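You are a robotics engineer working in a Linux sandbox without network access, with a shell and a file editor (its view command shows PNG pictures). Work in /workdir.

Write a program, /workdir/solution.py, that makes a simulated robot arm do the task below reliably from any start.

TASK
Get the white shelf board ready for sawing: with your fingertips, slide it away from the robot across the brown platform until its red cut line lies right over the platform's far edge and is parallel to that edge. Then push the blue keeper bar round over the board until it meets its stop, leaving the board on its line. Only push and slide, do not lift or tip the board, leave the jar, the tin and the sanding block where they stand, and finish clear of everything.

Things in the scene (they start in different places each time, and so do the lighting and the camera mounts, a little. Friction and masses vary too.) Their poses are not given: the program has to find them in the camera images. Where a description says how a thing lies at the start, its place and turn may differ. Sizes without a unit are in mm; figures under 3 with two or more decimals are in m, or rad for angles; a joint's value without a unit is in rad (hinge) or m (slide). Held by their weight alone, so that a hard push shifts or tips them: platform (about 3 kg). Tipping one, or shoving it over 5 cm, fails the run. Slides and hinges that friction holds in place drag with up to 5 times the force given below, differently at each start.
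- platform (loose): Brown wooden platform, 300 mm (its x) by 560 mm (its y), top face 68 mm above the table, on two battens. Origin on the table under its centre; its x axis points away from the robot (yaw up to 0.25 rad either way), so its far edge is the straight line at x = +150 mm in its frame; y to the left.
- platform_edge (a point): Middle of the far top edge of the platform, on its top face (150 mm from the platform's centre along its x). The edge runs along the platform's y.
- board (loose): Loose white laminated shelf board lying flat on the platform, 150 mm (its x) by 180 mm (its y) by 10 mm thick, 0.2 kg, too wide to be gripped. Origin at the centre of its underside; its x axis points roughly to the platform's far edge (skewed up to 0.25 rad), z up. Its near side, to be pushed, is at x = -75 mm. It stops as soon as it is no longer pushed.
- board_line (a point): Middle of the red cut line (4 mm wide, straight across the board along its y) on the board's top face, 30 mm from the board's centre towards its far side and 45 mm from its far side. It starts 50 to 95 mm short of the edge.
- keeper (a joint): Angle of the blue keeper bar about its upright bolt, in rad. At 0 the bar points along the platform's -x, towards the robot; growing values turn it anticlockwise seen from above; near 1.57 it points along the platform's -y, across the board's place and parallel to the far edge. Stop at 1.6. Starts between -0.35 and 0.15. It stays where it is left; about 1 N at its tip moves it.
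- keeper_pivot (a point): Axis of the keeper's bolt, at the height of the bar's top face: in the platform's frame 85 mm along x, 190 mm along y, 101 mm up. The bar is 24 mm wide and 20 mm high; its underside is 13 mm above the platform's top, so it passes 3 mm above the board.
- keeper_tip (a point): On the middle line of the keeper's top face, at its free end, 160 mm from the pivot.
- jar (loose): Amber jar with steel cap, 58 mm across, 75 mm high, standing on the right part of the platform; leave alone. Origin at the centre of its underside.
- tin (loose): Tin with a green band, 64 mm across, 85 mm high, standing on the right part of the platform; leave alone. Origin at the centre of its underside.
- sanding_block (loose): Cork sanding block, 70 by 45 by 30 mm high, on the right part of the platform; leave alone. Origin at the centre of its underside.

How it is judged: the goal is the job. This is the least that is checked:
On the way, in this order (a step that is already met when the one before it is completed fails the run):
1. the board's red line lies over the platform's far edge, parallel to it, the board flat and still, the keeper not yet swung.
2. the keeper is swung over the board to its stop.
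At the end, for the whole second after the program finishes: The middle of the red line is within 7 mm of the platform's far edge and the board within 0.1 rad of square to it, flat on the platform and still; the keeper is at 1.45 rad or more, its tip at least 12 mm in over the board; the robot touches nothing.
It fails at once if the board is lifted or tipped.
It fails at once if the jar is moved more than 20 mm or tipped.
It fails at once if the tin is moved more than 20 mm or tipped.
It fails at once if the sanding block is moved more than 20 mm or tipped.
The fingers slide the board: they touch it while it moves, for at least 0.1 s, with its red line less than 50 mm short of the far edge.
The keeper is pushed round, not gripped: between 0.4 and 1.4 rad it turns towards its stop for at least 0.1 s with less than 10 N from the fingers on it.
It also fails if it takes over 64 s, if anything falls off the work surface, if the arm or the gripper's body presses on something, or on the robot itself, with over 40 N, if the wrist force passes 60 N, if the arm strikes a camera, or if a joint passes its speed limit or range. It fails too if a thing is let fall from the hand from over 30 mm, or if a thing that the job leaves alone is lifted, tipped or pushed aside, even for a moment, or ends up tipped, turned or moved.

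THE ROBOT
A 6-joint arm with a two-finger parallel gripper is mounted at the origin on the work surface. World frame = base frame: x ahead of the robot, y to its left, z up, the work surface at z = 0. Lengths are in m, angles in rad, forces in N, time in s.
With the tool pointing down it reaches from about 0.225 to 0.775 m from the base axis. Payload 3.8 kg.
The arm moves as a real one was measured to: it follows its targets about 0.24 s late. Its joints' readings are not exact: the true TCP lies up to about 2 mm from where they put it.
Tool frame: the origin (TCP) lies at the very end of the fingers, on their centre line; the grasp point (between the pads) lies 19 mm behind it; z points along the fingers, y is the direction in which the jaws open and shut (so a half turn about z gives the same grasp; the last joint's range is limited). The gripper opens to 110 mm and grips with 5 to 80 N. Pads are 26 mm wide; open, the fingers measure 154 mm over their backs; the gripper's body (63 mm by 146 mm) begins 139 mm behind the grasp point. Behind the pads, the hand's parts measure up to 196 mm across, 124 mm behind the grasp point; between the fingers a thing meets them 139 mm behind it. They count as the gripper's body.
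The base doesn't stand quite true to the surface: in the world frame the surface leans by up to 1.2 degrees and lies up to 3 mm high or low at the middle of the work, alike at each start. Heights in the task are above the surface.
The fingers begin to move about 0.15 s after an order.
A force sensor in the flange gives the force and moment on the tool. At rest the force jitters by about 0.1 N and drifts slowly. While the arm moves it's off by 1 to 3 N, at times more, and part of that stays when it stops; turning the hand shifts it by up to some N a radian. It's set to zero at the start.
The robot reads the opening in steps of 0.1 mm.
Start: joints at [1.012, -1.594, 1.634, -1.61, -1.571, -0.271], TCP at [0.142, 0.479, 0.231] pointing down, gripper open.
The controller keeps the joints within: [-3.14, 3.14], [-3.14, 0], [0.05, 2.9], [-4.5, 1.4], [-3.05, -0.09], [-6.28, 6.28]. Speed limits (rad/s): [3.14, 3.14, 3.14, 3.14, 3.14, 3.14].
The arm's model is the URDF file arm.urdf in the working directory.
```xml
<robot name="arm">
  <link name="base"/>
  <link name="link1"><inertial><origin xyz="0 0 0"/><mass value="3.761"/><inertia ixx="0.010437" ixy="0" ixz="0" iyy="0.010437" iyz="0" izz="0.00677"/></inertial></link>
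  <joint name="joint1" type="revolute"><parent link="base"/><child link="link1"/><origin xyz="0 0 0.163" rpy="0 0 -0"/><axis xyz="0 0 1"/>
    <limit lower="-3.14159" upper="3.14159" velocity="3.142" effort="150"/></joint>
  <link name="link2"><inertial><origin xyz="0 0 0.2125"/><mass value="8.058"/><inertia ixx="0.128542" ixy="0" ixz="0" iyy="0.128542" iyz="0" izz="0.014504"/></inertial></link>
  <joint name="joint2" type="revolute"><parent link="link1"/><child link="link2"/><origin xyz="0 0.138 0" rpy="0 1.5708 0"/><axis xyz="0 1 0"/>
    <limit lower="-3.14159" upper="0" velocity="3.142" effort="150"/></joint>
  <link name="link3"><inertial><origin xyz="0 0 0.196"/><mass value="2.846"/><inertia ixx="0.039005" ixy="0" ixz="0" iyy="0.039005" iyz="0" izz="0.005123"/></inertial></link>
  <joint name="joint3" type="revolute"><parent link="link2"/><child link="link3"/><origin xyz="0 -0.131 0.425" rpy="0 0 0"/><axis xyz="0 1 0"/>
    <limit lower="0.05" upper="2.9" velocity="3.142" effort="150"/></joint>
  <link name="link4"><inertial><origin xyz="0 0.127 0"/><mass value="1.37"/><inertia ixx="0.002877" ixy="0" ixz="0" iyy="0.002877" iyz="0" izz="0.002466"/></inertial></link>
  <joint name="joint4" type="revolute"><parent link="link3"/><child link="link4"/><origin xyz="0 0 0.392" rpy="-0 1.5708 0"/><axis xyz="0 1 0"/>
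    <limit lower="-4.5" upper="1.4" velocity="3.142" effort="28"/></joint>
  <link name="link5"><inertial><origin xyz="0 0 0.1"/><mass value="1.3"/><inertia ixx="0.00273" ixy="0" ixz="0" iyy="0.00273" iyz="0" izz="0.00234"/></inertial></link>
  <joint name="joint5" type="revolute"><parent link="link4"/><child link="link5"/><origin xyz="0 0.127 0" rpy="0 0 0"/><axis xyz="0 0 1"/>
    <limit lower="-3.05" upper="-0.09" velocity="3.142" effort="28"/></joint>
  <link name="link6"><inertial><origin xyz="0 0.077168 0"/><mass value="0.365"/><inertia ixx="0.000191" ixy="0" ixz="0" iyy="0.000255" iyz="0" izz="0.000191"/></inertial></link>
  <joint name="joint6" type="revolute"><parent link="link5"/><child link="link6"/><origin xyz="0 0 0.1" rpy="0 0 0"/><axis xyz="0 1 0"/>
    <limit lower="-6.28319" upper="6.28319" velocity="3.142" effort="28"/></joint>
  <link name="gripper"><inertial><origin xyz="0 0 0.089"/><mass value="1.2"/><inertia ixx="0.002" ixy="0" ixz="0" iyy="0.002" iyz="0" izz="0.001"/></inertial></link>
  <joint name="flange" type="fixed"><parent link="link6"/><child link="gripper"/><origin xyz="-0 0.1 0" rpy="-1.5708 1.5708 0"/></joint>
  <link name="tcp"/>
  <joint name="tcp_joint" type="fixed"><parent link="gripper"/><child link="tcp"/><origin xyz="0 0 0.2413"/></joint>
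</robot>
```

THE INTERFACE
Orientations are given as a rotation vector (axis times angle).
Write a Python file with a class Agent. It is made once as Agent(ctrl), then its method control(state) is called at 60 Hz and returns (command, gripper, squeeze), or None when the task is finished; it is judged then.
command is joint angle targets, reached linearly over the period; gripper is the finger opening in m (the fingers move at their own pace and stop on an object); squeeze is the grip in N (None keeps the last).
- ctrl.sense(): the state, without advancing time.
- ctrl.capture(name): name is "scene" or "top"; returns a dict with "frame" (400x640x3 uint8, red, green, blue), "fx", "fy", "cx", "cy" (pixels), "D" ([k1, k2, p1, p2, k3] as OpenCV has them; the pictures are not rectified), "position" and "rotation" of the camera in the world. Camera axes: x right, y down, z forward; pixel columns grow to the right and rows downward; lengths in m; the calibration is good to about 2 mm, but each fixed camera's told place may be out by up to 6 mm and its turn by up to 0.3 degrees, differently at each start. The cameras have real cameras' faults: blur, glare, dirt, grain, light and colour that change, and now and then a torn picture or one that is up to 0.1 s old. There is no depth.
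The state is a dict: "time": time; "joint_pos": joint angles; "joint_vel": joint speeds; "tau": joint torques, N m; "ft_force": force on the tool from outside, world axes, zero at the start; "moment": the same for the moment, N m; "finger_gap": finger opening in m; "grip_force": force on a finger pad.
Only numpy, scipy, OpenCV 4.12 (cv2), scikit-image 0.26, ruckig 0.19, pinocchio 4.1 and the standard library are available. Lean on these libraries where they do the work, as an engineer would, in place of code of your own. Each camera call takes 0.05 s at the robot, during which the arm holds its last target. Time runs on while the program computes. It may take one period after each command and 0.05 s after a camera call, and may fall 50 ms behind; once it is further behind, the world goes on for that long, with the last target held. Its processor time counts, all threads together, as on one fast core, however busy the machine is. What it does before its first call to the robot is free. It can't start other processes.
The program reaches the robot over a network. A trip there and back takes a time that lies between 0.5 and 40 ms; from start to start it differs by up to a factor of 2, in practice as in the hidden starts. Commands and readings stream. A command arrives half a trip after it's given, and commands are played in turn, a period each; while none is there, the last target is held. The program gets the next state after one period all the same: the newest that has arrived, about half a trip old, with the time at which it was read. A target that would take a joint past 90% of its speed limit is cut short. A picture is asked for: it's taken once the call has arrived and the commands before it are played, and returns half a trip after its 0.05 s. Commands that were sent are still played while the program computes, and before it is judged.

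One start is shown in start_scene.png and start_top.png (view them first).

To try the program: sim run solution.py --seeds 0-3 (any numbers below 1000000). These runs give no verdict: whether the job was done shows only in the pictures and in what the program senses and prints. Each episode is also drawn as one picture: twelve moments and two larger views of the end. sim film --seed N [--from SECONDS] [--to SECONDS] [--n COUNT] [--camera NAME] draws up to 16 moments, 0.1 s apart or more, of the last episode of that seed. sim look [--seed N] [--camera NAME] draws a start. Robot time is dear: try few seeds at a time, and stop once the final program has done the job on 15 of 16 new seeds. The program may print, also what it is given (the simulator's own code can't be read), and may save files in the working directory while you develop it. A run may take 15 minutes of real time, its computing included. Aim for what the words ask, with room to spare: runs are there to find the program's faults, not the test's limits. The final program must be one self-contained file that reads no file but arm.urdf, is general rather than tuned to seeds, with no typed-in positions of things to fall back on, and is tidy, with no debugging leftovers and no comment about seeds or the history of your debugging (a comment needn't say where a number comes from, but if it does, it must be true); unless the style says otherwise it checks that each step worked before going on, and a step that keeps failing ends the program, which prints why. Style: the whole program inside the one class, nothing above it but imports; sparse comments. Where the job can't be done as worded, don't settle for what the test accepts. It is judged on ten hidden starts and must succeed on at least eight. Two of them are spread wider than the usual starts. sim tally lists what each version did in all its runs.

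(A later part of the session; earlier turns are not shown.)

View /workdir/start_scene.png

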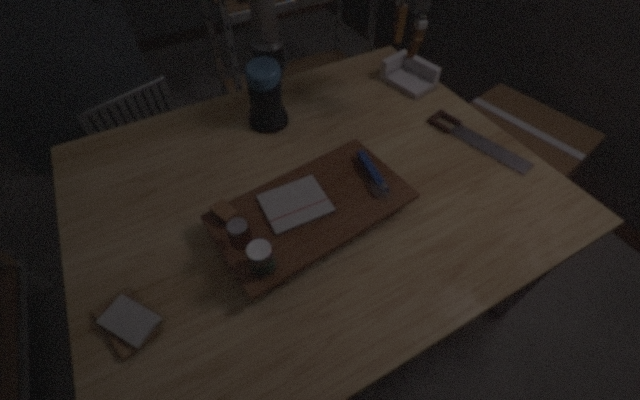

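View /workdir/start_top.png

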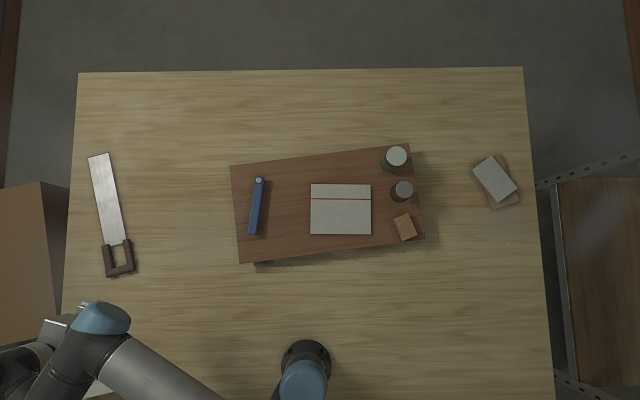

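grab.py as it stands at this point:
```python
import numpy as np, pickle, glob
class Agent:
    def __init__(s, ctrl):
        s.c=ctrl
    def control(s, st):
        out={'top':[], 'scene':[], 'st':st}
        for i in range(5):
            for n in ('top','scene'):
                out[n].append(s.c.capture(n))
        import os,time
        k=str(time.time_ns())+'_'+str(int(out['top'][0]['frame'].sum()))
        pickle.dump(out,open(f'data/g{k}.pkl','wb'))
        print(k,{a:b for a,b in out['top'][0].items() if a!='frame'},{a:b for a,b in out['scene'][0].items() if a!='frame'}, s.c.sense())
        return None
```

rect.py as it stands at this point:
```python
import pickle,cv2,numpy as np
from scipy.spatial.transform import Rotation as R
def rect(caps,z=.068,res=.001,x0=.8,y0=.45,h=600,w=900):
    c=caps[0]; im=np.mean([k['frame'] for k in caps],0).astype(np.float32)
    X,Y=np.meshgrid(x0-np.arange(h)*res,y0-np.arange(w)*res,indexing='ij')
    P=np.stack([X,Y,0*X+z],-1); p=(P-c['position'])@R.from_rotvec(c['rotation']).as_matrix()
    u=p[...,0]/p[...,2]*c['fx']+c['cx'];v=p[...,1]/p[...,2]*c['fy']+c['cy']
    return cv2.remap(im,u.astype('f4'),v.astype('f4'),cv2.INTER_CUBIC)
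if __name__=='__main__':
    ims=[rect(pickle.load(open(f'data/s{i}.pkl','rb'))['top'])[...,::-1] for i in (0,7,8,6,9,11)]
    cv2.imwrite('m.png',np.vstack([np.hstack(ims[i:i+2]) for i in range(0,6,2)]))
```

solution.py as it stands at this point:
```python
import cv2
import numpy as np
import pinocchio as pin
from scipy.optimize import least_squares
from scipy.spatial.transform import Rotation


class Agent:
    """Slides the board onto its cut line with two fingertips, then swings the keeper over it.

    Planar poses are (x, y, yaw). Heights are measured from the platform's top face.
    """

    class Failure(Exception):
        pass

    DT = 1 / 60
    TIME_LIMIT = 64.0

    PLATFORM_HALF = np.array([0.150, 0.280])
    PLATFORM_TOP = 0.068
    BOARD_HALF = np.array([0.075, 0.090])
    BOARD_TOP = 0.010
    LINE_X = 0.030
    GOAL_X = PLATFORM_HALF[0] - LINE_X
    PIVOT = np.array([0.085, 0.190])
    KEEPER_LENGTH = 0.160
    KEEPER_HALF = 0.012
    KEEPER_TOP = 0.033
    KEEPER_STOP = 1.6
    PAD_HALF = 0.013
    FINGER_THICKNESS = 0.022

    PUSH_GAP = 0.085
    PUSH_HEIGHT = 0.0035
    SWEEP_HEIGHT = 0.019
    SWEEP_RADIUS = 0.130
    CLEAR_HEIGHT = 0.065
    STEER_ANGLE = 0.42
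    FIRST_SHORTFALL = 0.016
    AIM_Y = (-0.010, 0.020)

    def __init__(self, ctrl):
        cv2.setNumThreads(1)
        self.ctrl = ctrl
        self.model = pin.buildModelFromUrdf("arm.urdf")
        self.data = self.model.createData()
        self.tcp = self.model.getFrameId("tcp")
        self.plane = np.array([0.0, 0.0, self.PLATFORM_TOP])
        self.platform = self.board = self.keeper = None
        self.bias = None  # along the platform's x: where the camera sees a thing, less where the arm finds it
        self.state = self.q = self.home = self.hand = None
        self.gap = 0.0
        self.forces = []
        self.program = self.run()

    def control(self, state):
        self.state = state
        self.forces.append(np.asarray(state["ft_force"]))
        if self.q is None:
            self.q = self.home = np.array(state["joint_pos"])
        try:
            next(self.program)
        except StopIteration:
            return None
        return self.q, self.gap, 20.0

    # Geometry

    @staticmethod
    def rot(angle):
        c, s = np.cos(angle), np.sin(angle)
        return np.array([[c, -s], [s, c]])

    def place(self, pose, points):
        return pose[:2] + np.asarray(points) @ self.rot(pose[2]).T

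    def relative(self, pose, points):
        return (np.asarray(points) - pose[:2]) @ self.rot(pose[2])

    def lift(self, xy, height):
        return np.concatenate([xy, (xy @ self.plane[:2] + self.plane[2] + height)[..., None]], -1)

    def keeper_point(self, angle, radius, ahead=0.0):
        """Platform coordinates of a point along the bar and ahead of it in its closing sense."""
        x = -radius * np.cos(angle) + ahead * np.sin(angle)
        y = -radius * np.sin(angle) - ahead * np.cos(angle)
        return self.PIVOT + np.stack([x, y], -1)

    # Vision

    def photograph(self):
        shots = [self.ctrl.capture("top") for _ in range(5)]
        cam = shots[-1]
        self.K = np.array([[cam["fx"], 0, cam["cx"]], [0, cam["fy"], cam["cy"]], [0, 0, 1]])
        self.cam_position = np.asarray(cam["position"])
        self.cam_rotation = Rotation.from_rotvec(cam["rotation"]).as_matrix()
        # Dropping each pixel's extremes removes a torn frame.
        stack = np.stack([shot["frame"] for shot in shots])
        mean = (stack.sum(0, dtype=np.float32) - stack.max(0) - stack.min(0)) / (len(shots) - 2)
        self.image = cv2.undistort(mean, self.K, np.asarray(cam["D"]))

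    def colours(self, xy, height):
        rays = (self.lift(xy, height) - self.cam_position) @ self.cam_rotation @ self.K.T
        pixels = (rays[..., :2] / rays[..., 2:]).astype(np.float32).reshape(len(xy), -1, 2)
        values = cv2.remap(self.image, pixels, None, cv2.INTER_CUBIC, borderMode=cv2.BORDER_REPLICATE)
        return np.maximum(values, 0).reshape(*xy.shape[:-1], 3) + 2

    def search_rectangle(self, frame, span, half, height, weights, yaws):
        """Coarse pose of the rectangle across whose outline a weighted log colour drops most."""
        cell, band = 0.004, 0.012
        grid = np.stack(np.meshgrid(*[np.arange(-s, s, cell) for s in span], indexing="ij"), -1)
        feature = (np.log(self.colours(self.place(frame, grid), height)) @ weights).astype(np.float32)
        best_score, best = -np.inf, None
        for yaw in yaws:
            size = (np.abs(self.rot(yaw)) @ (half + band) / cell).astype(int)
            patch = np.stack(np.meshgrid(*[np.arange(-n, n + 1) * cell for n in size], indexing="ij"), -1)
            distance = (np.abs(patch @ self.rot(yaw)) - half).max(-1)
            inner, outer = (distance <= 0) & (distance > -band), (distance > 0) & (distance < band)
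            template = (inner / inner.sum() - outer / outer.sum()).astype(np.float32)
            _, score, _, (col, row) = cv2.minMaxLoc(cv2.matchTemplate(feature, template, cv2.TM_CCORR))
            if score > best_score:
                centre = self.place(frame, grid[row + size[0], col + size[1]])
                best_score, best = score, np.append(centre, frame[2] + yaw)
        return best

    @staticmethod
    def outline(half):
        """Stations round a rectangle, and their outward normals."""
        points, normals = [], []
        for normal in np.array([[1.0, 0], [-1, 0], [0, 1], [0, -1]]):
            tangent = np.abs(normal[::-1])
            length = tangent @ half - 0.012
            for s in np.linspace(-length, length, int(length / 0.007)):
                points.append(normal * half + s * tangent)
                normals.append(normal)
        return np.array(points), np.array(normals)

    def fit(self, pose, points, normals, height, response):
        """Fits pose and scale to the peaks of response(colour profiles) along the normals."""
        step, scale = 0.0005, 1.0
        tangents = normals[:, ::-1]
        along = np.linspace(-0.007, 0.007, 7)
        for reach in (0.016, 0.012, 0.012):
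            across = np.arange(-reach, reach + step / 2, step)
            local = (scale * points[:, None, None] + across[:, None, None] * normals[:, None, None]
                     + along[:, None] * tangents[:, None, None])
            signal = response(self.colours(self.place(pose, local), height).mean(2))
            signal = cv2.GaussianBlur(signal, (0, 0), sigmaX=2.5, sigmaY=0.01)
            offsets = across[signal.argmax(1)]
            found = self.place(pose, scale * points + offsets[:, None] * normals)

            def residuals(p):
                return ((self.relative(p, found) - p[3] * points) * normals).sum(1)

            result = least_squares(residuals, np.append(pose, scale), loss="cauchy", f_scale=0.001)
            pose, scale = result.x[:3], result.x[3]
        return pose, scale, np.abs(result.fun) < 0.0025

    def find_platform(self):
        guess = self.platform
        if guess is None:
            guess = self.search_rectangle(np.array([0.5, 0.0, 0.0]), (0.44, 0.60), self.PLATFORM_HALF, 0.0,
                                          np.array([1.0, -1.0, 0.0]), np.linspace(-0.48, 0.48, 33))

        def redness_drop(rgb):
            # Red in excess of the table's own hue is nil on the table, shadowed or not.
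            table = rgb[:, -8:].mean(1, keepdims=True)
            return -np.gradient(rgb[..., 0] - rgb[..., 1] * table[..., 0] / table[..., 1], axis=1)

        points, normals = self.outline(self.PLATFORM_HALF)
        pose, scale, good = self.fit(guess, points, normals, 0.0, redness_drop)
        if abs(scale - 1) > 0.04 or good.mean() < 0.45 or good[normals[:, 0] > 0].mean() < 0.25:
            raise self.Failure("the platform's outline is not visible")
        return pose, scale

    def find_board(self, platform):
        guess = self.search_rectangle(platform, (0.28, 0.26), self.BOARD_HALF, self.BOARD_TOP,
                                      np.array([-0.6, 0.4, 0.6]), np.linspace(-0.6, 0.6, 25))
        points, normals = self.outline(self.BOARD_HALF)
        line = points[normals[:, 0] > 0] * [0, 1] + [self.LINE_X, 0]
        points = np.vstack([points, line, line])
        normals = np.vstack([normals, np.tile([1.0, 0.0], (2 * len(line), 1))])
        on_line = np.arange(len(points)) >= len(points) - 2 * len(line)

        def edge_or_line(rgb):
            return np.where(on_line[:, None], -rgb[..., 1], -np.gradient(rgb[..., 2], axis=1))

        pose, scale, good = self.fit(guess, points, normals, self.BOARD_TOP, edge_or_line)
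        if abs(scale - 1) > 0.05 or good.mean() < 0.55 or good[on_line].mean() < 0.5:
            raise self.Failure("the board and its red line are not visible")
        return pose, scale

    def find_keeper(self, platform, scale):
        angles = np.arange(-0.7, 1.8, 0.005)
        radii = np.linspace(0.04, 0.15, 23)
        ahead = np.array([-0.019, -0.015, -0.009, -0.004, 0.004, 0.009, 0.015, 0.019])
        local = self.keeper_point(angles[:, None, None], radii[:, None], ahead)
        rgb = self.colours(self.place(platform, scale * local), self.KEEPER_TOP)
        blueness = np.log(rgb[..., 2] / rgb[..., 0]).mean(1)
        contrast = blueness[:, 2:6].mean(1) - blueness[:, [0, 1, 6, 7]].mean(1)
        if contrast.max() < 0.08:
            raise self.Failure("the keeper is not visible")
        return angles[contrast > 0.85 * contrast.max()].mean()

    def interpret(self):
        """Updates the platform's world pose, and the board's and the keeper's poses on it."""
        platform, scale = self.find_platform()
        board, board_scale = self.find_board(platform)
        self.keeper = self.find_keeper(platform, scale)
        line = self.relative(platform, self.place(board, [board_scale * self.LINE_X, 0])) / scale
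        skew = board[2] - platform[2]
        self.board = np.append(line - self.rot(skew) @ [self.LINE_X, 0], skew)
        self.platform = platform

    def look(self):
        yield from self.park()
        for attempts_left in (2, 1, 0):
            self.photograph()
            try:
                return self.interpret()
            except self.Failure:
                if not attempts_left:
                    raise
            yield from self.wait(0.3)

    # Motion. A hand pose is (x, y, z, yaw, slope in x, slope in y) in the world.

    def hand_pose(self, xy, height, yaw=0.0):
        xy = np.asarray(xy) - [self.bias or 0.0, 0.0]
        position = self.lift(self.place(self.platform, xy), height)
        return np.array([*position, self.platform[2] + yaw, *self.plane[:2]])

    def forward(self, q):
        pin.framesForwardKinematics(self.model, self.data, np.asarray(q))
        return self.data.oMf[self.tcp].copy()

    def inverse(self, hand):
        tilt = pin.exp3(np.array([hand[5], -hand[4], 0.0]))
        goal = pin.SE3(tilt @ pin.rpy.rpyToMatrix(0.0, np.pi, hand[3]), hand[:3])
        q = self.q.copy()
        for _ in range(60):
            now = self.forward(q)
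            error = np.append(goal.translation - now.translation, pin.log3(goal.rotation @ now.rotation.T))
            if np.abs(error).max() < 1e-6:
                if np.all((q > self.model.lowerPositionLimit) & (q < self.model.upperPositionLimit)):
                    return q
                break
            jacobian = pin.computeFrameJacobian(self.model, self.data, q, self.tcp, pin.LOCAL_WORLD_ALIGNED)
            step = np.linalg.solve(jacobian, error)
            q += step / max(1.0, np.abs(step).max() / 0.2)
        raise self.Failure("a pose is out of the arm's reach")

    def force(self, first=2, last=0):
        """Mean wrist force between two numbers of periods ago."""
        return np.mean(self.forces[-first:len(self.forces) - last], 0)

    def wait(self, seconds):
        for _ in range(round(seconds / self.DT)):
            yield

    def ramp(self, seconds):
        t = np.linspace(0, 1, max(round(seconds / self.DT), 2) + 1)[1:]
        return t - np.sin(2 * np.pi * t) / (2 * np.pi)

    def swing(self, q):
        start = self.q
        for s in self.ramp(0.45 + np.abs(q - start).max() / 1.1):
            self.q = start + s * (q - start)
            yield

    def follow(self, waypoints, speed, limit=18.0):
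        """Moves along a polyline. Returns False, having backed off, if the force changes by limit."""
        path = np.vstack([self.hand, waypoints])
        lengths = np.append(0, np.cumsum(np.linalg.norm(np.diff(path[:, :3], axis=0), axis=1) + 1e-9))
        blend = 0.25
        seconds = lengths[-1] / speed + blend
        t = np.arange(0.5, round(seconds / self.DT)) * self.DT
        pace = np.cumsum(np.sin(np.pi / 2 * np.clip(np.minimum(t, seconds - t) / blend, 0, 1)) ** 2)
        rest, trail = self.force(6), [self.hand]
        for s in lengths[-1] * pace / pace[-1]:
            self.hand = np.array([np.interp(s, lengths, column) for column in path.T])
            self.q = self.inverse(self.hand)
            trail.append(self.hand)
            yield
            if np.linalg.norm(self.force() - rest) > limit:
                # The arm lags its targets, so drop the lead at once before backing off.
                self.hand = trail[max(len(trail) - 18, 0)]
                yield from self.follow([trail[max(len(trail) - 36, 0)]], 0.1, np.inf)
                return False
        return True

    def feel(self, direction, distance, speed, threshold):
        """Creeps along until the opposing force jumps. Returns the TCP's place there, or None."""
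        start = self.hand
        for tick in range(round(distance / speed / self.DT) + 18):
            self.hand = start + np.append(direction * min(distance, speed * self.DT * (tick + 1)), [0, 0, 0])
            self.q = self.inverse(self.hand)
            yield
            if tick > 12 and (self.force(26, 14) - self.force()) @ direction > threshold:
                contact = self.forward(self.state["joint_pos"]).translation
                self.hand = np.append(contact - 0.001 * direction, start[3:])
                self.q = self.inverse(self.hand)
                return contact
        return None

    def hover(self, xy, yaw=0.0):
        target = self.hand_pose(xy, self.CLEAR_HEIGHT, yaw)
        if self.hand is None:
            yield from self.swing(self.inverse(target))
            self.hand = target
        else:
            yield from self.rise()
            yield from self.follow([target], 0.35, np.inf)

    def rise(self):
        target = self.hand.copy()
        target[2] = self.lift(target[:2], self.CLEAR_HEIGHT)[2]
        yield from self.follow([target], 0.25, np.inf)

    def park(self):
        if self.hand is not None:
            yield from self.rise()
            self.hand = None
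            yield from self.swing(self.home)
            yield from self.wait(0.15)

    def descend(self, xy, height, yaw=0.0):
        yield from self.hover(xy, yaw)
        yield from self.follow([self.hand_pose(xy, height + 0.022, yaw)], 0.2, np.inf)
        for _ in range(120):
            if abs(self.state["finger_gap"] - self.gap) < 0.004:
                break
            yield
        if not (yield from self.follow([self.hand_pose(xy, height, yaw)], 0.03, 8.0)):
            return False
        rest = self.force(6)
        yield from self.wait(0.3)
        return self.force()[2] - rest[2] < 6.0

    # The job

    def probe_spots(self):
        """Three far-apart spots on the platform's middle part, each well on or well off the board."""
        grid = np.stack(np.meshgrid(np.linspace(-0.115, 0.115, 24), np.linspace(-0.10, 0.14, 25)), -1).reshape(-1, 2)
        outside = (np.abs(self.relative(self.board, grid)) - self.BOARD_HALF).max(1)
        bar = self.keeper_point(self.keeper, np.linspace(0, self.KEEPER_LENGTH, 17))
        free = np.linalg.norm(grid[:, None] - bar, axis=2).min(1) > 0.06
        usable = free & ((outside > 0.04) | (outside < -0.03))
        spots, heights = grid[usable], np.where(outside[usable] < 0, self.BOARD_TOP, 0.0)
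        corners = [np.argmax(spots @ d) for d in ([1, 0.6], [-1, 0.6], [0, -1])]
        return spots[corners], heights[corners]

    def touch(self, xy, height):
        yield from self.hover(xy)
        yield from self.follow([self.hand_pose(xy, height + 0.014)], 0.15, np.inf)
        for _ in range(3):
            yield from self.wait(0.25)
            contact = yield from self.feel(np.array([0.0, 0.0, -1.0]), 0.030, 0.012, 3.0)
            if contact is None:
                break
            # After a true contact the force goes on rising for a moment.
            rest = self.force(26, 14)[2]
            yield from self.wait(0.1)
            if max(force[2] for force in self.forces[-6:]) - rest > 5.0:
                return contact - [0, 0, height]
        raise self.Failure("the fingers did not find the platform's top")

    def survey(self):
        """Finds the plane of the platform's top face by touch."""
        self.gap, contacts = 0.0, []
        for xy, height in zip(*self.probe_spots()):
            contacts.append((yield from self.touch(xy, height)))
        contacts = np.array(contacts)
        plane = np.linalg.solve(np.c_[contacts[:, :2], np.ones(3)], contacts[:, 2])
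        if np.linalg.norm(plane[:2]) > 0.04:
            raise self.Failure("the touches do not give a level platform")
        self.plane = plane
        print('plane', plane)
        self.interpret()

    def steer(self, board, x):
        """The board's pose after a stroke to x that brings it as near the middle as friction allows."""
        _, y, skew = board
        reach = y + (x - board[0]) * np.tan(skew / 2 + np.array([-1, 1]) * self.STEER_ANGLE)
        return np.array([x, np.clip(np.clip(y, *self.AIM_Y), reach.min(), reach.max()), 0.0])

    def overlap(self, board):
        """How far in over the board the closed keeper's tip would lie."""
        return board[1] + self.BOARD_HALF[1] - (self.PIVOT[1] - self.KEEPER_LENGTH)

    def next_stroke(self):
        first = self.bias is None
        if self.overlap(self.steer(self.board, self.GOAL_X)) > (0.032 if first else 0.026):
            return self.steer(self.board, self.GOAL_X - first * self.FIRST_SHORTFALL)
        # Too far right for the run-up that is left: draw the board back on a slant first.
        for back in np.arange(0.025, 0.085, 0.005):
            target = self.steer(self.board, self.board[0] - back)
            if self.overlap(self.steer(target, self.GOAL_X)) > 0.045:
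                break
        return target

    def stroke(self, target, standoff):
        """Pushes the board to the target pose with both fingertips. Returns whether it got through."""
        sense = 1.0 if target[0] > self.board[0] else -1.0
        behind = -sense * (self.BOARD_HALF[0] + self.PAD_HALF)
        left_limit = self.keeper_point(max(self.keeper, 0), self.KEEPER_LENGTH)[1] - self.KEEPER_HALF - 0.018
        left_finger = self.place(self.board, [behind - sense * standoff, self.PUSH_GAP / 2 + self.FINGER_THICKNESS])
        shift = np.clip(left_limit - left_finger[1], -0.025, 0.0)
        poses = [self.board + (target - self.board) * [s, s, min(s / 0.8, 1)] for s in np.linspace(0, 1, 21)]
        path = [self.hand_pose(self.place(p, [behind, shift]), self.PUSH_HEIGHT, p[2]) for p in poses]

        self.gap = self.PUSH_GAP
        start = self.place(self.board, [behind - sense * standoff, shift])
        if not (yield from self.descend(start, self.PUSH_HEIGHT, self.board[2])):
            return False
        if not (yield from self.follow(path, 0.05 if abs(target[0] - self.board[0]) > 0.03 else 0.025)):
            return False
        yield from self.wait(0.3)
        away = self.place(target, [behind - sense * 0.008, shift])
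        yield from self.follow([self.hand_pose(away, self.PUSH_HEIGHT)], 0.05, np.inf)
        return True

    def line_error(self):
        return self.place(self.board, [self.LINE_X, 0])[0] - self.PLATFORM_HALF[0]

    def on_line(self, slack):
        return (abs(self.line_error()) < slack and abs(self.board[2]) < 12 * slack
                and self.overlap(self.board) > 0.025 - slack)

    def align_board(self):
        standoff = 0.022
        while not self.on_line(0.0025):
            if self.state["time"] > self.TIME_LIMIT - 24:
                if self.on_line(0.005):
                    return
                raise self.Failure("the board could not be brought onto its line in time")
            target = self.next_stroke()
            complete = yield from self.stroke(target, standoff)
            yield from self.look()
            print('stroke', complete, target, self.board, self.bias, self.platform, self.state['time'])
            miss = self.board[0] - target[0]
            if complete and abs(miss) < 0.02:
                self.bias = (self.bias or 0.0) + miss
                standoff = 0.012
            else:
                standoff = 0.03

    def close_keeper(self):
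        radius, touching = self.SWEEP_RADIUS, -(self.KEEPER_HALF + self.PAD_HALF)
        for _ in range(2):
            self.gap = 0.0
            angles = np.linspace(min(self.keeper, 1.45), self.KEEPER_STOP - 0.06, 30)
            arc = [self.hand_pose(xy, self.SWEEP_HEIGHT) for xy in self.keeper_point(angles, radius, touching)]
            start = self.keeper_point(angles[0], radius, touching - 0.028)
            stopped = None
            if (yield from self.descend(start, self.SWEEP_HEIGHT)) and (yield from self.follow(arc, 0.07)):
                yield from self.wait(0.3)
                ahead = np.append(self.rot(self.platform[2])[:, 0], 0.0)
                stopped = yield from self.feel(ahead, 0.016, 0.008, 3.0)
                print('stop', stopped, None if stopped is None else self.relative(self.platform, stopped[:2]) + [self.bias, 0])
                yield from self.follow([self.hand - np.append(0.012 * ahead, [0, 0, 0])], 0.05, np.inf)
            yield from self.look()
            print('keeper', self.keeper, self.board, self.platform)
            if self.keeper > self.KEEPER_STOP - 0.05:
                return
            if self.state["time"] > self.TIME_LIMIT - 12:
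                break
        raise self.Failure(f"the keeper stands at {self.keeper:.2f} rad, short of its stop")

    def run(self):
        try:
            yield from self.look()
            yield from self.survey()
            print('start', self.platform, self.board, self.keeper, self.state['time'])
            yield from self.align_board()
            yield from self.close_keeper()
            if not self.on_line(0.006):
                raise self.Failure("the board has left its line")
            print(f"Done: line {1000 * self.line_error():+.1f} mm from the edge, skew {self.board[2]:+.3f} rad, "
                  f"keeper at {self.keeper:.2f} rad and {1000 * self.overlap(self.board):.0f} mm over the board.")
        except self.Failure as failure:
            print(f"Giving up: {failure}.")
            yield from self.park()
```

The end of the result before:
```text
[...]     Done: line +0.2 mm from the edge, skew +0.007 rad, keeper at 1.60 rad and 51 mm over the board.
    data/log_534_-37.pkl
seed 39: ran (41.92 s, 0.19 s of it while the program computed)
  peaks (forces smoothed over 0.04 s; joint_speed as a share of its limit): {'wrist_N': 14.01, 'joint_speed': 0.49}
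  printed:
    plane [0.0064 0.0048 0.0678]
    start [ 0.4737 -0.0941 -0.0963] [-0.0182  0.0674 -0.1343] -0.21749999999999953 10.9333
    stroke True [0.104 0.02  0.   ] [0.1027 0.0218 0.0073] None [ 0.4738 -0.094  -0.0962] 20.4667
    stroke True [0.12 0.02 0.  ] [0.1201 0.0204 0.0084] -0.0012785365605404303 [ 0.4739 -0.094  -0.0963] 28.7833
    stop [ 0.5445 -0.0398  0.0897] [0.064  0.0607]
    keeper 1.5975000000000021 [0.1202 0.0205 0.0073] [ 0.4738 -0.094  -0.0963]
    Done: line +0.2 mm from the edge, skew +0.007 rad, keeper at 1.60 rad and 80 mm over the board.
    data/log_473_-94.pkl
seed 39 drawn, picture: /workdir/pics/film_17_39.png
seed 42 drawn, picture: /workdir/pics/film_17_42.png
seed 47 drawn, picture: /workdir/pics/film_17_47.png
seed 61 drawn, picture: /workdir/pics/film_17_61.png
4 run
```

```bash
cd /workdir; python3 - <<'E'
s=open('solution.py').read()
def rep(a,b):
    global s
    assert s.count(a)==1,a
    s=s.replace(a,b)
rep('''        corners = [np.argmax(spots @ d) for d in ([1, 0.6], [-1, 0.6], [0, -1])]
''','''        triangles = np.array(list(combinations(ConvexHull(spots).vertices, 3)))
        corners = triangles[np.abs(np.linalg.det(spots[triangles[:, 1:]] - spots[triangles[:, :1]])).argmax()]
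        corners = corners[np.argsort(-spots[corners, 1])]
''')
rep("import cv2\n","from itertools import combinations\n\nimport cv2\n")
rep("from scipy.spatial.transform","from scipy.spatial import ConvexHull\nfrom scipy.spatial.transform")
open('solution.py','w').write(s)
import numpy as np,pickle,cv2,glob
from solution import Agent
a=Agent(None); r=np.random.default_rng(0); worst=0; n=0
for i in range(3000):
    a.board=r.uniform([-.065,-.09,-.35],[.085,.085,.35]); a.keeper=r.uniform(-.45,.28)
    sp,h=a.probe_spots(); A=np.c_[sp,np.ones(3)]
    P=np.array([[.05,-.08,1],[.05,.08,1],[a.board[0]-.09,a.board[1],1],[.06,.06,1]])
    w=np.abs(P@np.linalg.inv(A)).sum(1).max()
    if w>worst: worst=w; ww=(a.board,sp)
print(worst,ww)
ims=[]
for f in sorted(glob.glob('data/log*'))[:4]:
    L,pics,pf,a.plane=pickle.load(open(f,'rb')); im,a.K,a.cam_position,a.cam_rotation=pics[-1]; a.image=im.astype('f4')
    g=np.stack(np.meshgrid(np.arange(.22,.02,-.0005),np.arange(.23,-.2,-.0005),indexing='ij'),-1)
    ims.append(np.clip(a.colours(a.place(pf,g),0),0,255).astype('u1')[...,::-1])
cv2.imwrite('m.png',np.vstack([np.hstack(ims[:2]),np.hstack(ims[2:])]))
E
sim film --seed 61 --from 11.5 --to 18 --n 12
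```

View /workdir/m.png

View /workdir/pics/film_17_42.png

```text
2.9704492450480613 (array([-0.05639375, -0.0879378 ,  0.09911497]), array([[ 0.115,  0.13 ],
       [-0.115,  0.11 ],
       [ 0.115, -0.1  ]]))
picture: /workdir/pics/part_0_61.png
```

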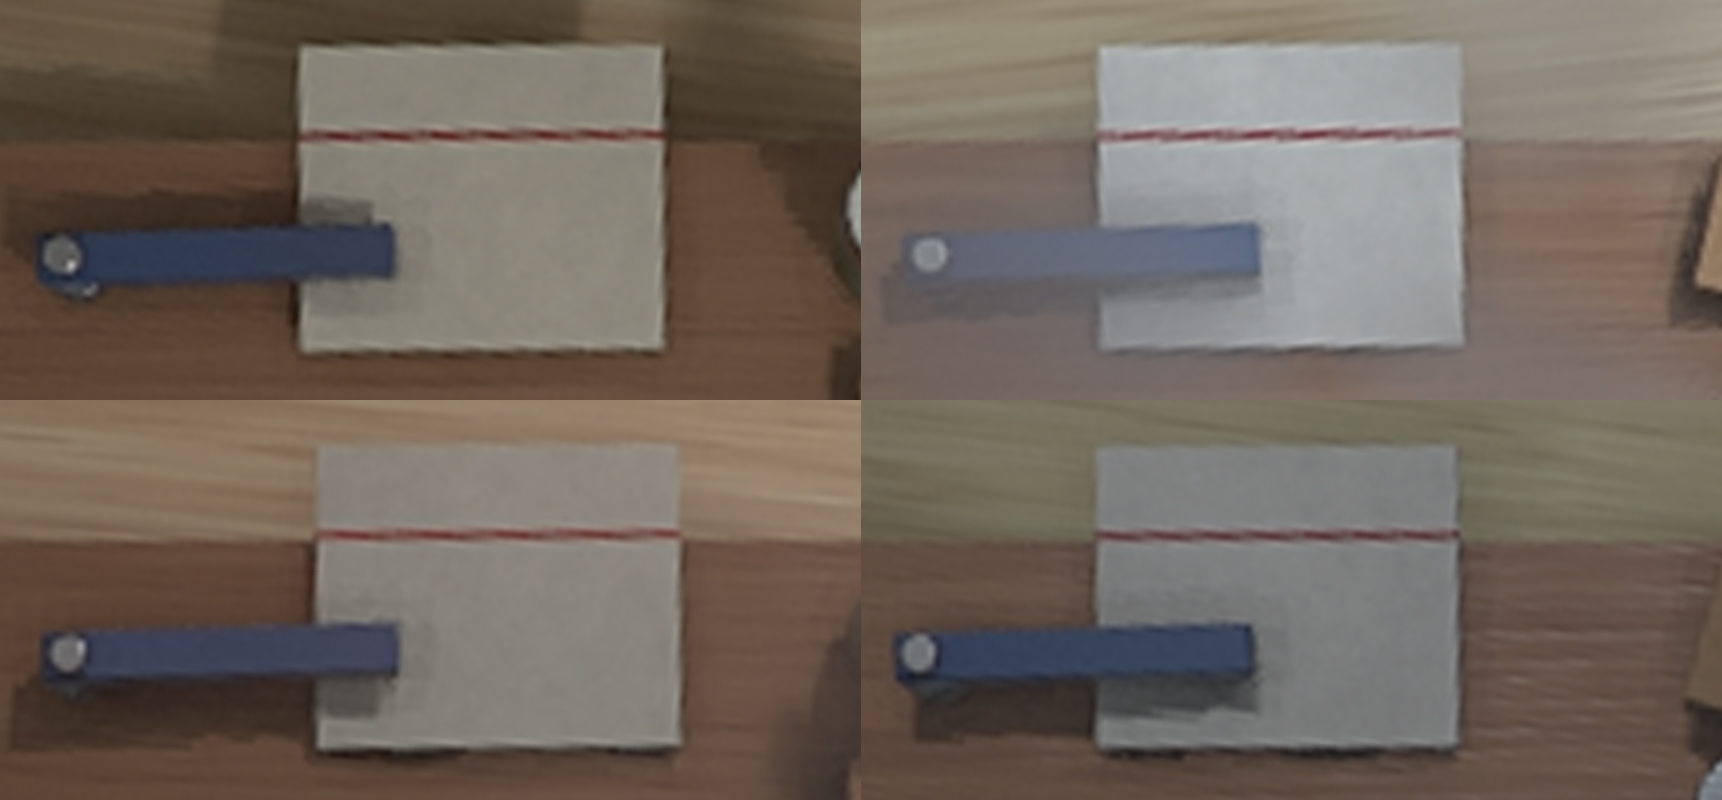

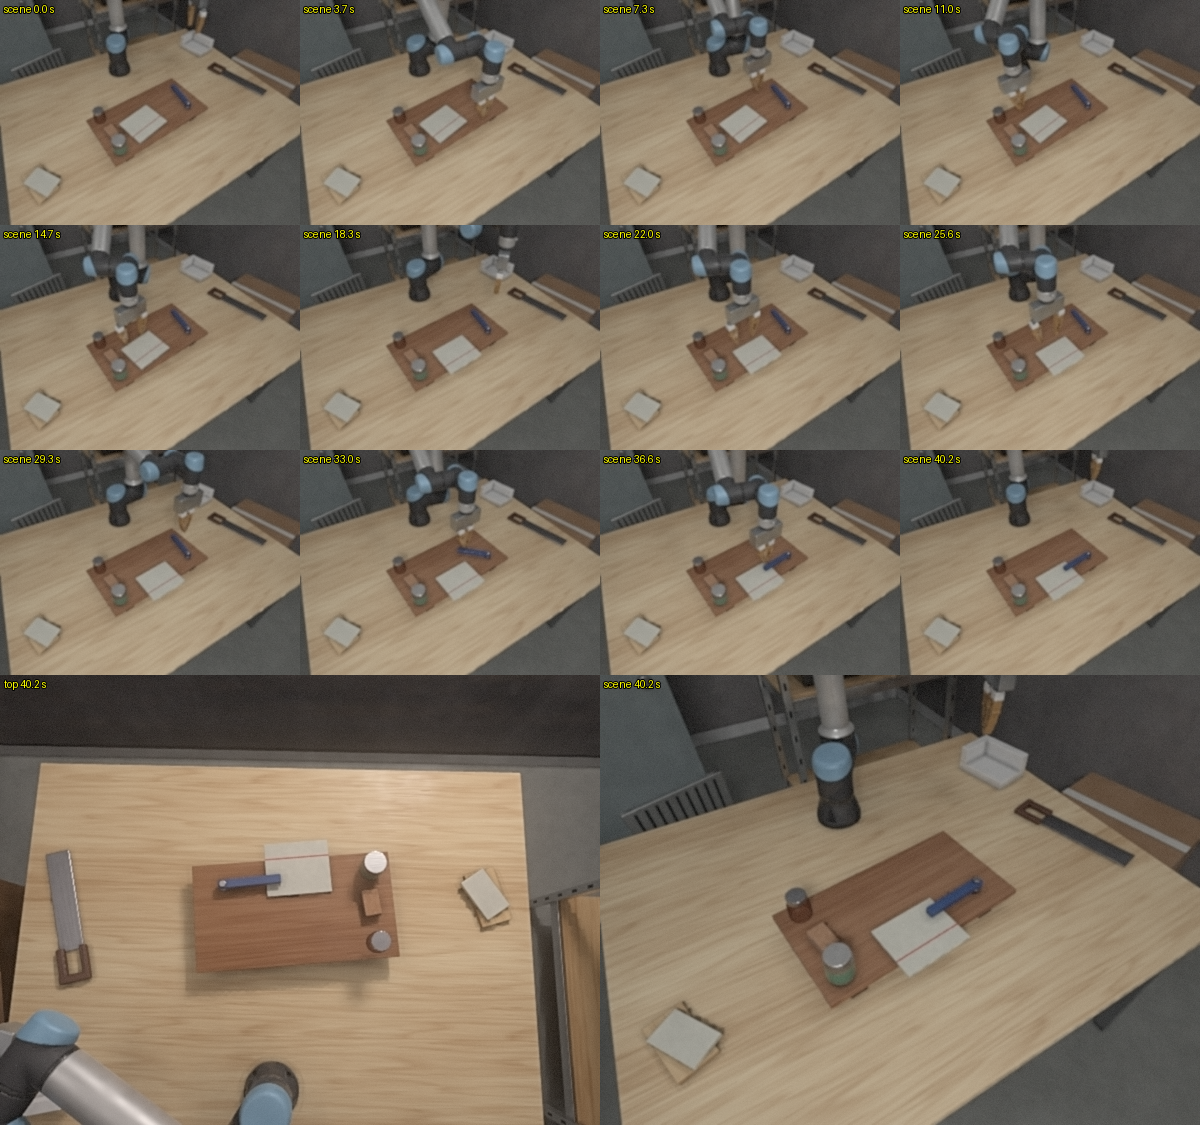

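```bash
cd /workdir; python3 - <<'E'
s=open('solution.py').read()
s=''.join(l for l in s.splitlines(True) if "print('" not in l)
def rep(a,b):
    global s
    assert s.count(a)==1,a
    s=s.replace(a,b)
rep("np.linspace(-0.10, 0.14, 25)","np.linspace(-0.08, 0.14, 23)")
rep("if self.keeper > self.KEEPER_STOP - 0.05:","if self.keeper > self.KEEPER_STOP - (0.02 if stopped is None else 0.05):")
rep('''    def force(self,''','''    def command(self, hand):
        self.q, self.hand = self.inverse(hand), hand

    def force(self,''')
rep('''            self.hand = np.array([np.interp(s, lengths, column) for column in path.T])
            self.q = self.inverse(self.hand)
''','''            self.command(np.array([np.interp(s, lengths, column) for column in path.T]))
''')
rep('''            self.hand = start + np.append(direction * min(distance, speed * self.DT * (tick + 1)), [0, 0, 0])
            self.q = self.inverse(self.hand)
''','''            self.command(start + np.append(direction * min(distance, speed * self.DT * (tick + 1)), [0, 0, 0]))
''')
rep('''                self.hand = np.append(contact - 0.001 * direction, start[3:])
                self.q = self.inverse(self.hand)
''','''                self.command(np.append(contact - 0.001 * direction, start[3:]))
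''')
rep('''    def ramp(self, seconds):
        t = np.linspace(0, 1, max(round(seconds / self.DT), 2) + 1)[1:]
        return t - np.sin(2 * np.pi * t) / (2 * np.pi)

''','')
rep('''        for s in self.ramp(0.45 + np.abs(q - start).max() / 1.1):
            self.q = start + s * (q - start)
''','''        seconds = 0.45 + np.abs(q - start).max() / 1.1
        for t in np.linspace(0, 1, round(seconds / self.DT) + 1)[1:]:
            self.q = start + (t - np.sin(2 * np.pi * t) / (2 * np.pi)) * (q - start)
''')
rep('''    def hand_pose(self, xy, height, yaw=0.0):
''','''    def hand_pose(self, xy, height, yaw=0.0):
        """The hand pose for a place given in the platform's frame."""
''')
rep('''        first = self.bias is None
''','''        # The first stroke stops short, since it is what measures the camera's offset.
        first = self.bias is None
''')
open('solution.py','w').write(s)
E
sed -n '/# Motion/,$p' solution.py; sim run solution.py --seeds 1000-1007
```

```text
    # Motion. A hand pose is (x, y, z, yaw, slope in x, slope in y) in the world.

    def hand_pose(self, xy, height, yaw=0.0):
        """The hand pose for a place given in the platform's frame."""
        xy = np.asarray(xy) - [self.bias or 0.0, 0.0]
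        position = self.lift(self.place(self.platform, xy), height)
        return np.array([*position, self.platform[2] + yaw, *self.plane[:2]])

    def forward(self, q):
        pin.framesForwardKinematics(self.model, self.data, np.asarray(q))
        return self.data.oMf[self.tcp].copy()

    def inverse(self, hand):
        tilt = pin.exp3(np.array([hand[5], -hand[4], 0.0]))
        goal = pin.SE3(tilt @ pin.rpy.rpyToMatrix(0.0, np.pi, hand[3]), hand[:3])
        q = self.q.copy()
        for _ in range(60):
            now = self.forward(q)
            error = np.append(goal.translation - now.translation, pin.log3(goal.rotation @ now.rotation.T))
            if np.abs(error).max() < 1e-6:
                if np.all((q > self.model.lowerPositionLimit) & (q < self.model.upperPositionLimit)):
                    return q
                break
            jacobian = pin.computeFrameJacobian(self.model, self.data, q, self.tcp, pin.LOCAL_WORLD_ALIGNED)
            step = np.linalg.solve(jacobian, error)
            q += step / max(1.0, np.abs(step).max() / 0.2)
        raise self.Failure("a pose is out of the arm's reach")

    def command(self, hand):
        self.q, self.hand = self.inverse(hand), hand

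    def force(self, first=2, last=0):
        """Mean wrist force between two numbers of periods ago."""
        return np.mean(self.forces[-first:len(self.forces) - last], 0)

    def wait(self, seconds):
        for _ in range(round(seconds / self.DT)):
            yield

    def swing(self, q):
        start = self.q
        seconds = 0.45 + np.abs(q - start).max() / 1.1
        for t in np.linspace(0, 1, round(seconds / self.DT) + 1)[1:]:
            self.q = start + (t - np.sin(2 * np.pi * t) / (2 * np.pi)) * (q - start)
            yield

    def follow(self, waypoints, speed, limit=18.0):
        """Moves along a polyline. Returns False, having backed off, if the force changes by limit."""
        path = np.vstack([self.hand, waypoints])
        lengths = np.append(0, np.cumsum(np.linalg.norm(np.diff(path[:, :3], axis=0), axis=1) + 1e-9))
        blend = 0.25
        seconds = lengths[-1] / speed + blend
        t = np.arange(0.5, round(seconds / self.DT)) * self.DT
        pace = np.cumsum(np.sin(np.pi / 2 * np.clip(np.minimum(t, seconds - t) / blend, 0, 1)) ** 2)
        rest, trail = self.force(6), [self.hand]
        for s in lengths[-1] * pace / pace[-1]:
            self.command(np.array([np.interp(s, lengths, column) for column in path.T]))
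            trail.append(self.hand)
            yield
            if np.linalg.norm(self.force() - rest) > limit:
                # The arm lags its targets, so drop the lead at once before backing off.
                self.hand = trail[max(len(trail) - 18, 0)]
                yield from self.follow([trail[max(len(trail) - 36, 0)]], 0.1, np.inf)
                return False
        return True

    def feel(self, direction, distance, speed, threshold):
        """Creeps along until the opposing force jumps. Returns the TCP's place there, or None."""
        start = self.hand
        for tick in range(round(distance / speed / self.DT) + 18):
            self.command(start + np.append(direction * min(distance, speed * self.DT * (tick + 1)), [0, 0, 0]))
            yield
            if tick > 12 and (self.force(26, 14) - self.force()) @ direction > threshold:
                contact = self.forward(self.state["joint_pos"]).translation
                self.command(np.append(contact - 0.001 * direction, start[3:]))
                return contact
        return None

    def hover(self, xy, yaw=0.0):
        target = self.hand_pose(xy, self.CLEAR_HEIGHT, yaw)
        if self.hand is None:
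            yield from self.swing(self.inverse(target))
            self.hand = target
        else:
            yield from self.rise()
            yield from self.follow([target], 0.35, np.inf)

    def rise(self):
        target = self.hand.copy()
        target[2] = self.lift(target[:2], self.CLEAR_HEIGHT)[2]
        yield from self.follow([target], 0.25, np.inf)

    def park(self):
        if self.hand is not None:
            yield from self.rise()
            self.hand = None
            yield from self.swing(self.home)
            yield from self.wait(0.15)

    def descend(self, xy, height, yaw=0.0):
        yield from self.hover(xy, yaw)
        yield from self.follow([self.hand_pose(xy, height + 0.022, yaw)], 0.2, np.inf)
        for _ in range(120):
            if abs(self.state["finger_gap"] - self.gap) < 0.004:
                break
            yield
        if not (yield from self.follow([self.hand_pose(xy, height, yaw)], 0.03, 8.0)):
            return False
        rest = self.force(6)
        yield from self.wait(0.3)
        return self.force()[2] - rest[2] < 6.0

    # The job

    def probe_spots(self):
        """Three far-apart spots on the platform's middle part, each well on or well off the board."""
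        grid = np.stack(np.meshgrid(np.linspace(-0.115, 0.115, 24), np.linspace(-0.08, 0.14, 23)), -1).reshape(-1, 2)
        outside = (np.abs(self.relative(self.board, grid)) - self.BOARD_HALF).max(1)
        bar = self.keeper_point(self.keeper, np.linspace(0, self.KEEPER_LENGTH, 17))
        free = np.linalg.norm(grid[:, None] - bar, axis=2).min(1) > 0.06
        usable = free & ((outside > 0.04) | (outside < -0.03))
        spots, heights = grid[usable], np.where(outside[usable] < 0, self.BOARD_TOP, 0.0)
        triangles = np.array(list(combinations(ConvexHull(spots).vertices, 3)))
        corners = triangles[np.abs(np.linalg.det(spots[triangles[:, 1:]] - spots[triangles[:, :1]])).argmax()]
        corners = corners[np.argsort(-spots[corners, 1])]
        return spots[corners], heights[corners]

    def touch(self, xy, height):
        yield from self.hover(xy)
        yield from self.follow([self.hand_pose(xy, height + 0.014)], 0.15, np.inf)
        for _ in range(3):
            yield from self.wait(0.25)
            contact = yield from self.feel(np.array([0.0, 0.0, -1.0]), 0.030, 0.012, 3.0)
            if contact is None:
                break
            # After a true contact the force goes on rising for a moment.
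            rest = self.force(26, 14)[2]
            yield from self.wait(0.1)
            if max(force[2] for force in self.forces[-6:]) - rest > 5.0:
                return contact - [0, 0, height]
        raise self.Failure("the fingers did not find the platform's top")

    def survey(self):
        """Finds the plane of the platform's top face by touch."""
        self.gap, contacts = 0.0, []
        for xy, height in zip(*self.probe_spots()):
            contacts.append((yield from self.touch(xy, height)))
        contacts = np.array(contacts)
        plane = np.linalg.solve(np.c_[contacts[:, :2], np.ones(3)], contacts[:, 2])
        if np.linalg.norm(plane[:2]) > 0.04:
            raise self.Failure("the touches do not give a level platform")
        self.plane = plane
        self.interpret()

    def steer(self, board, x):
        """The board's pose after a stroke to x that brings it as near the middle as friction allows."""
        _, y, skew = board
        reach = y + (x - board[0]) * np.tan(skew / 2 + np.array([-1, 1]) * self.STEER_ANGLE)
        return np.array([x, np.clip(np.clip(y, *self.AIM_Y), reach.min(), reach.max()), 0.0])

    def overlap(self, board):
        """How far in over the board the closed keeper's tip would lie."""
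        return board[1] + self.BOARD_HALF[1] - (self.PIVOT[1] - self.KEEPER_LENGTH)

    def next_stroke(self):
        # The first stroke stops short, since it is what measures the camera's offset.
        first = self.bias is None
        if self.overlap(self.steer(self.board, self.GOAL_X)) > (0.032 if first else 0.026):
            return self.steer(self.board, self.GOAL_X - first * self.FIRST_SHORTFALL)
        # Too far right for the run-up that is left: draw the board back on a slant first.
        for back in np.arange(0.025, 0.085, 0.005):
            target = self.steer(self.board, self.board[0] - back)
            if self.overlap(self.steer(target, self.GOAL_X)) > 0.045:
                break
        return target

    def stroke(self, target, standoff):
        """Pushes the board to the target pose with both fingertips. Returns whether it got through."""
        sense = 1.0 if target[0] > self.board[0] else -1.0
        behind = -sense * (self.BOARD_HALF[0] + self.PAD_HALF)
        left_limit = self.keeper_point(max(self.keeper, 0), self.KEEPER_LENGTH)[1] - self.KEEPER_HALF - 0.018
        left_finger = self.place(self.board, [behind - sense * standoff, self.PUSH_GAP / 2 + self.FINGER_THICKNESS])
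        shift = np.clip(left_limit - left_finger[1], -0.025, 0.0)
        poses = [self.board + (target - self.board) * [s, s, min(s / 0.8, 1)] for s in np.linspace(0, 1, 21)]
        path = [self.hand_pose(self.place(p, [behind, shift]), self.PUSH_HEIGHT, p[2]) for p in poses]

        self.gap = self.PUSH_GAP
        start = self.place(self.board, [behind - sense * standoff, shift])
        if not (yield from self.descend(start, self.PUSH_HEIGHT, self.board[2])):
            return False
        if not (yield from self.follow(path, 0.05 if abs(target[0] - self.board[0]) > 0.03 else 0.025)):
            return False
        yield from self.wait(0.3)
        away = self.place(target, [behind - sense * 0.008, shift])
        yield from self.follow([self.hand_pose(away, self.PUSH_HEIGHT)], 0.05, np.inf)
        return True

    def line_error(self):
        return self.place(self.board, [self.LINE_X, 0])[0] - self.PLATFORM_HALF[0]

    def on_line(self, slack):
        return (abs(self.line_error()) < slack and abs(self.board[2]) < 12 * slack
                and self.overlap(self.board) > 0.025 - slack)

    def align_board(self):
        standoff = 0.022
        while not self.on_line(0.0025):
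            if self.state["time"] > self.TIME_LIMIT - 24:
                if self.on_line(0.005):
                    return
                raise self.Failure("the board could not be brought onto its line in time")
            target = self.next_stroke()
            complete = yield from self.stroke(target, standoff)
            yield from self.look()
            miss = self.board[0] - target[0]
            if complete and abs(miss) < 0.02:
                self.bias = (self.bias or 0.0) + miss
                standoff = 0.012
            else:
                standoff = 0.03

    def close_keeper(self):
        radius, touching = self.SWEEP_RADIUS, -(self.KEEPER_HALF + self.PAD_HALF)
        for _ in range(2):
            self.gap = 0.0
            angles = np.linspace(min(self.keeper, 1.45), self.KEEPER_STOP - 0.06, 30)
            arc = [self.hand_pose(xy, self.SWEEP_HEIGHT) for xy in self.keeper_point(angles, radius, touching)]
            start = self.keeper_point(angles[0], radius, touching - 0.028)
            stopped = None
            if (yield from self.descend(start, self.SWEEP_HEIGHT)) and (yield from self.follow(arc, 0.07)):
                yield from self.wait(0.3)
                ahead = np.append(self.rot(self.platform[2])[:, 0], 0.0)
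                stopped = yield from self.feel(ahead, 0.016, 0.008, 3.0)
                yield from self.follow([self.hand - np.append(0.012 * ahead, [0, 0, 0])], 0.05, np.inf)
            yield from self.look()
            if self.keeper > self.KEEPER_STOP - (0.02 if stopped is None else 0.05):
                return
            if self.state["time"] > self.TIME_LIMIT - 12:
                break
        raise self.Failure(f"the keeper stands at {self.keeper:.2f} rad, short of its stop")

    def run(self):
        try:
            yield from self.look()
            yield from self.survey()
            yield from self.align_board()
            yield from self.close_keeper()
            if not self.on_line(0.006):
                raise self.Failure("the board has left its line")
            print(f"Done: line {1000 * self.line_error():+.1f} mm from the edge, skew {self.board[2]:+.3f} rad, "
                  f"keeper at {self.keeper:.2f} rad and {1000 * self.overlap(self.board):.0f} mm over the board.")
        except self.Failure as failure:
            print(f"Giving up: {failure}.")
            yield from self.park()
seed 1000: ran (3.18 s, 0.43 s of it while the program computed)
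  peaks (forces smoothed over 0.04 s; joint_speed as a share of its limit): {'wrist_N': 0.03, 'joint_speed': 0.0}
  printed:
    Giving up: the board and its red line are not visible.
seed 1001: ran (42.02 s, 0.14 s of it while the program computed)
  peaks (forces smoothed over 0.04 s; joint_speed as a share of its limit): {'wrist_N': 9.91, 'joint_speed': 0.5}
  printed:
    Done: line -0.1 mm from the edge, skew +0.004 rad, keeper at 1.58 rad and 80 mm over the board.
seed 1002: ran (43.64 s, 0.14 s of it while the program computed)
  peaks (forces smoothed over 0.04 s; joint_speed as a share of its limit): {'wrist_N': 11.74, 'joint_speed': 0.51}
  printed:
    Done: line +0.2 mm from the edge, skew +0.008 rad, keeper at 1.59 rad and 81 mm over the board.
seed 1003: ran (39.36 s, 0.18 s of it while the program computed)
  peaks (forces smoothed over 0.04 s; joint_speed as a share of its limit): {'wrist_N': 13.66, 'joint_speed': 0.48}
  printed:
    Done: line +0.0 mm from the edge, skew +0.008 rad, keeper at 1.59 rad and 81 mm over the board.
seed 1004: ran (42.57 s, 0.11 s of it while the program computed)
  peaks (forces smoothed over 0.04 s; joint_speed as a share of its limit): {'wrist_N': 10.5, 'joint_speed': 0.5}
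  printed:
    Done: line -0.2 mm from the edge, skew +0.006 rad, keeper at 1.58 rad and 80 mm over the board.
seed 1005: ran (42.92 s, 0.12 s of it while the program computed)
  peaks (forces smoothed over 0.04 s; joint_speed as a share of its limit): {'wrist_N': 12.67, 'joint_speed': 0.49}
  printed:
    Done: line +0.5 mm from the edge, skew +0.008 rad, keeper at 1.60 rad and 81 mm over the board.
seed 1006: ran (41.37 s, 0.28 s of it while the program computed)
  peaks (forces smoothed over 0.04 s; joint_speed as a share of its limit): {'wrist_N': 13.03, 'joint_speed': 0.49}
  printed:
    Done: line +0.0 mm from the edge, skew +0.010 rad, keeper at 1.59 rad and 81 mm over the board.
seed 1007: ran (40.16 s, 0.17 s of it while the program computed)
  peaks (forces smoothed over 0.04 s; joint_speed as a share of its limit): {'wrist_N': 12.91, 'joint_speed': 0.5}
  printed:
    Done: line -0.1 mm from the edge, skew +0.009 rad, keeper at 1.60 rad and 50 mm over the board.
seed 1000 drawn, picture: /workdir/pics/film_25_1000.png
seed 1001 drawn, picture: /workdir/pics/film_25_1001.png
seed 1002 drawn, picture: /workdir/pics/film_25_1002.png
seed 1003 drawn, picture: /workdir/pics/film_25_1003.png
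seed 1004 drawn, picture: /workdir/pics/film_25_1004.png
seed 1005 drawn, picture: /workdir/pics/film_25_1005.png
seed 1006 drawn, picture: /workdir/pics/film_25_1006.png
seed 1007 drawn, picture: /workdir/pics/film_25_1007.png
8 run
```

```bash
cd /workdir; sim run grab.py --seeds 1000 >/dev/null; mv data/g*.pkl data/s1000.pkl; python3 - <<'E'
import pickle,cv2,numpy as np
from rect import rect
c=pickle.load(open('data/s1000.pkl','rb'))['top']
cv2.imwrite('m.png',np.hstack([np.clip(rect(c),0,255).astype('u1'),cv2.resize(c[0]['frame'],(960,600))])[...,::-1])
E
```

View /workdir/m.png

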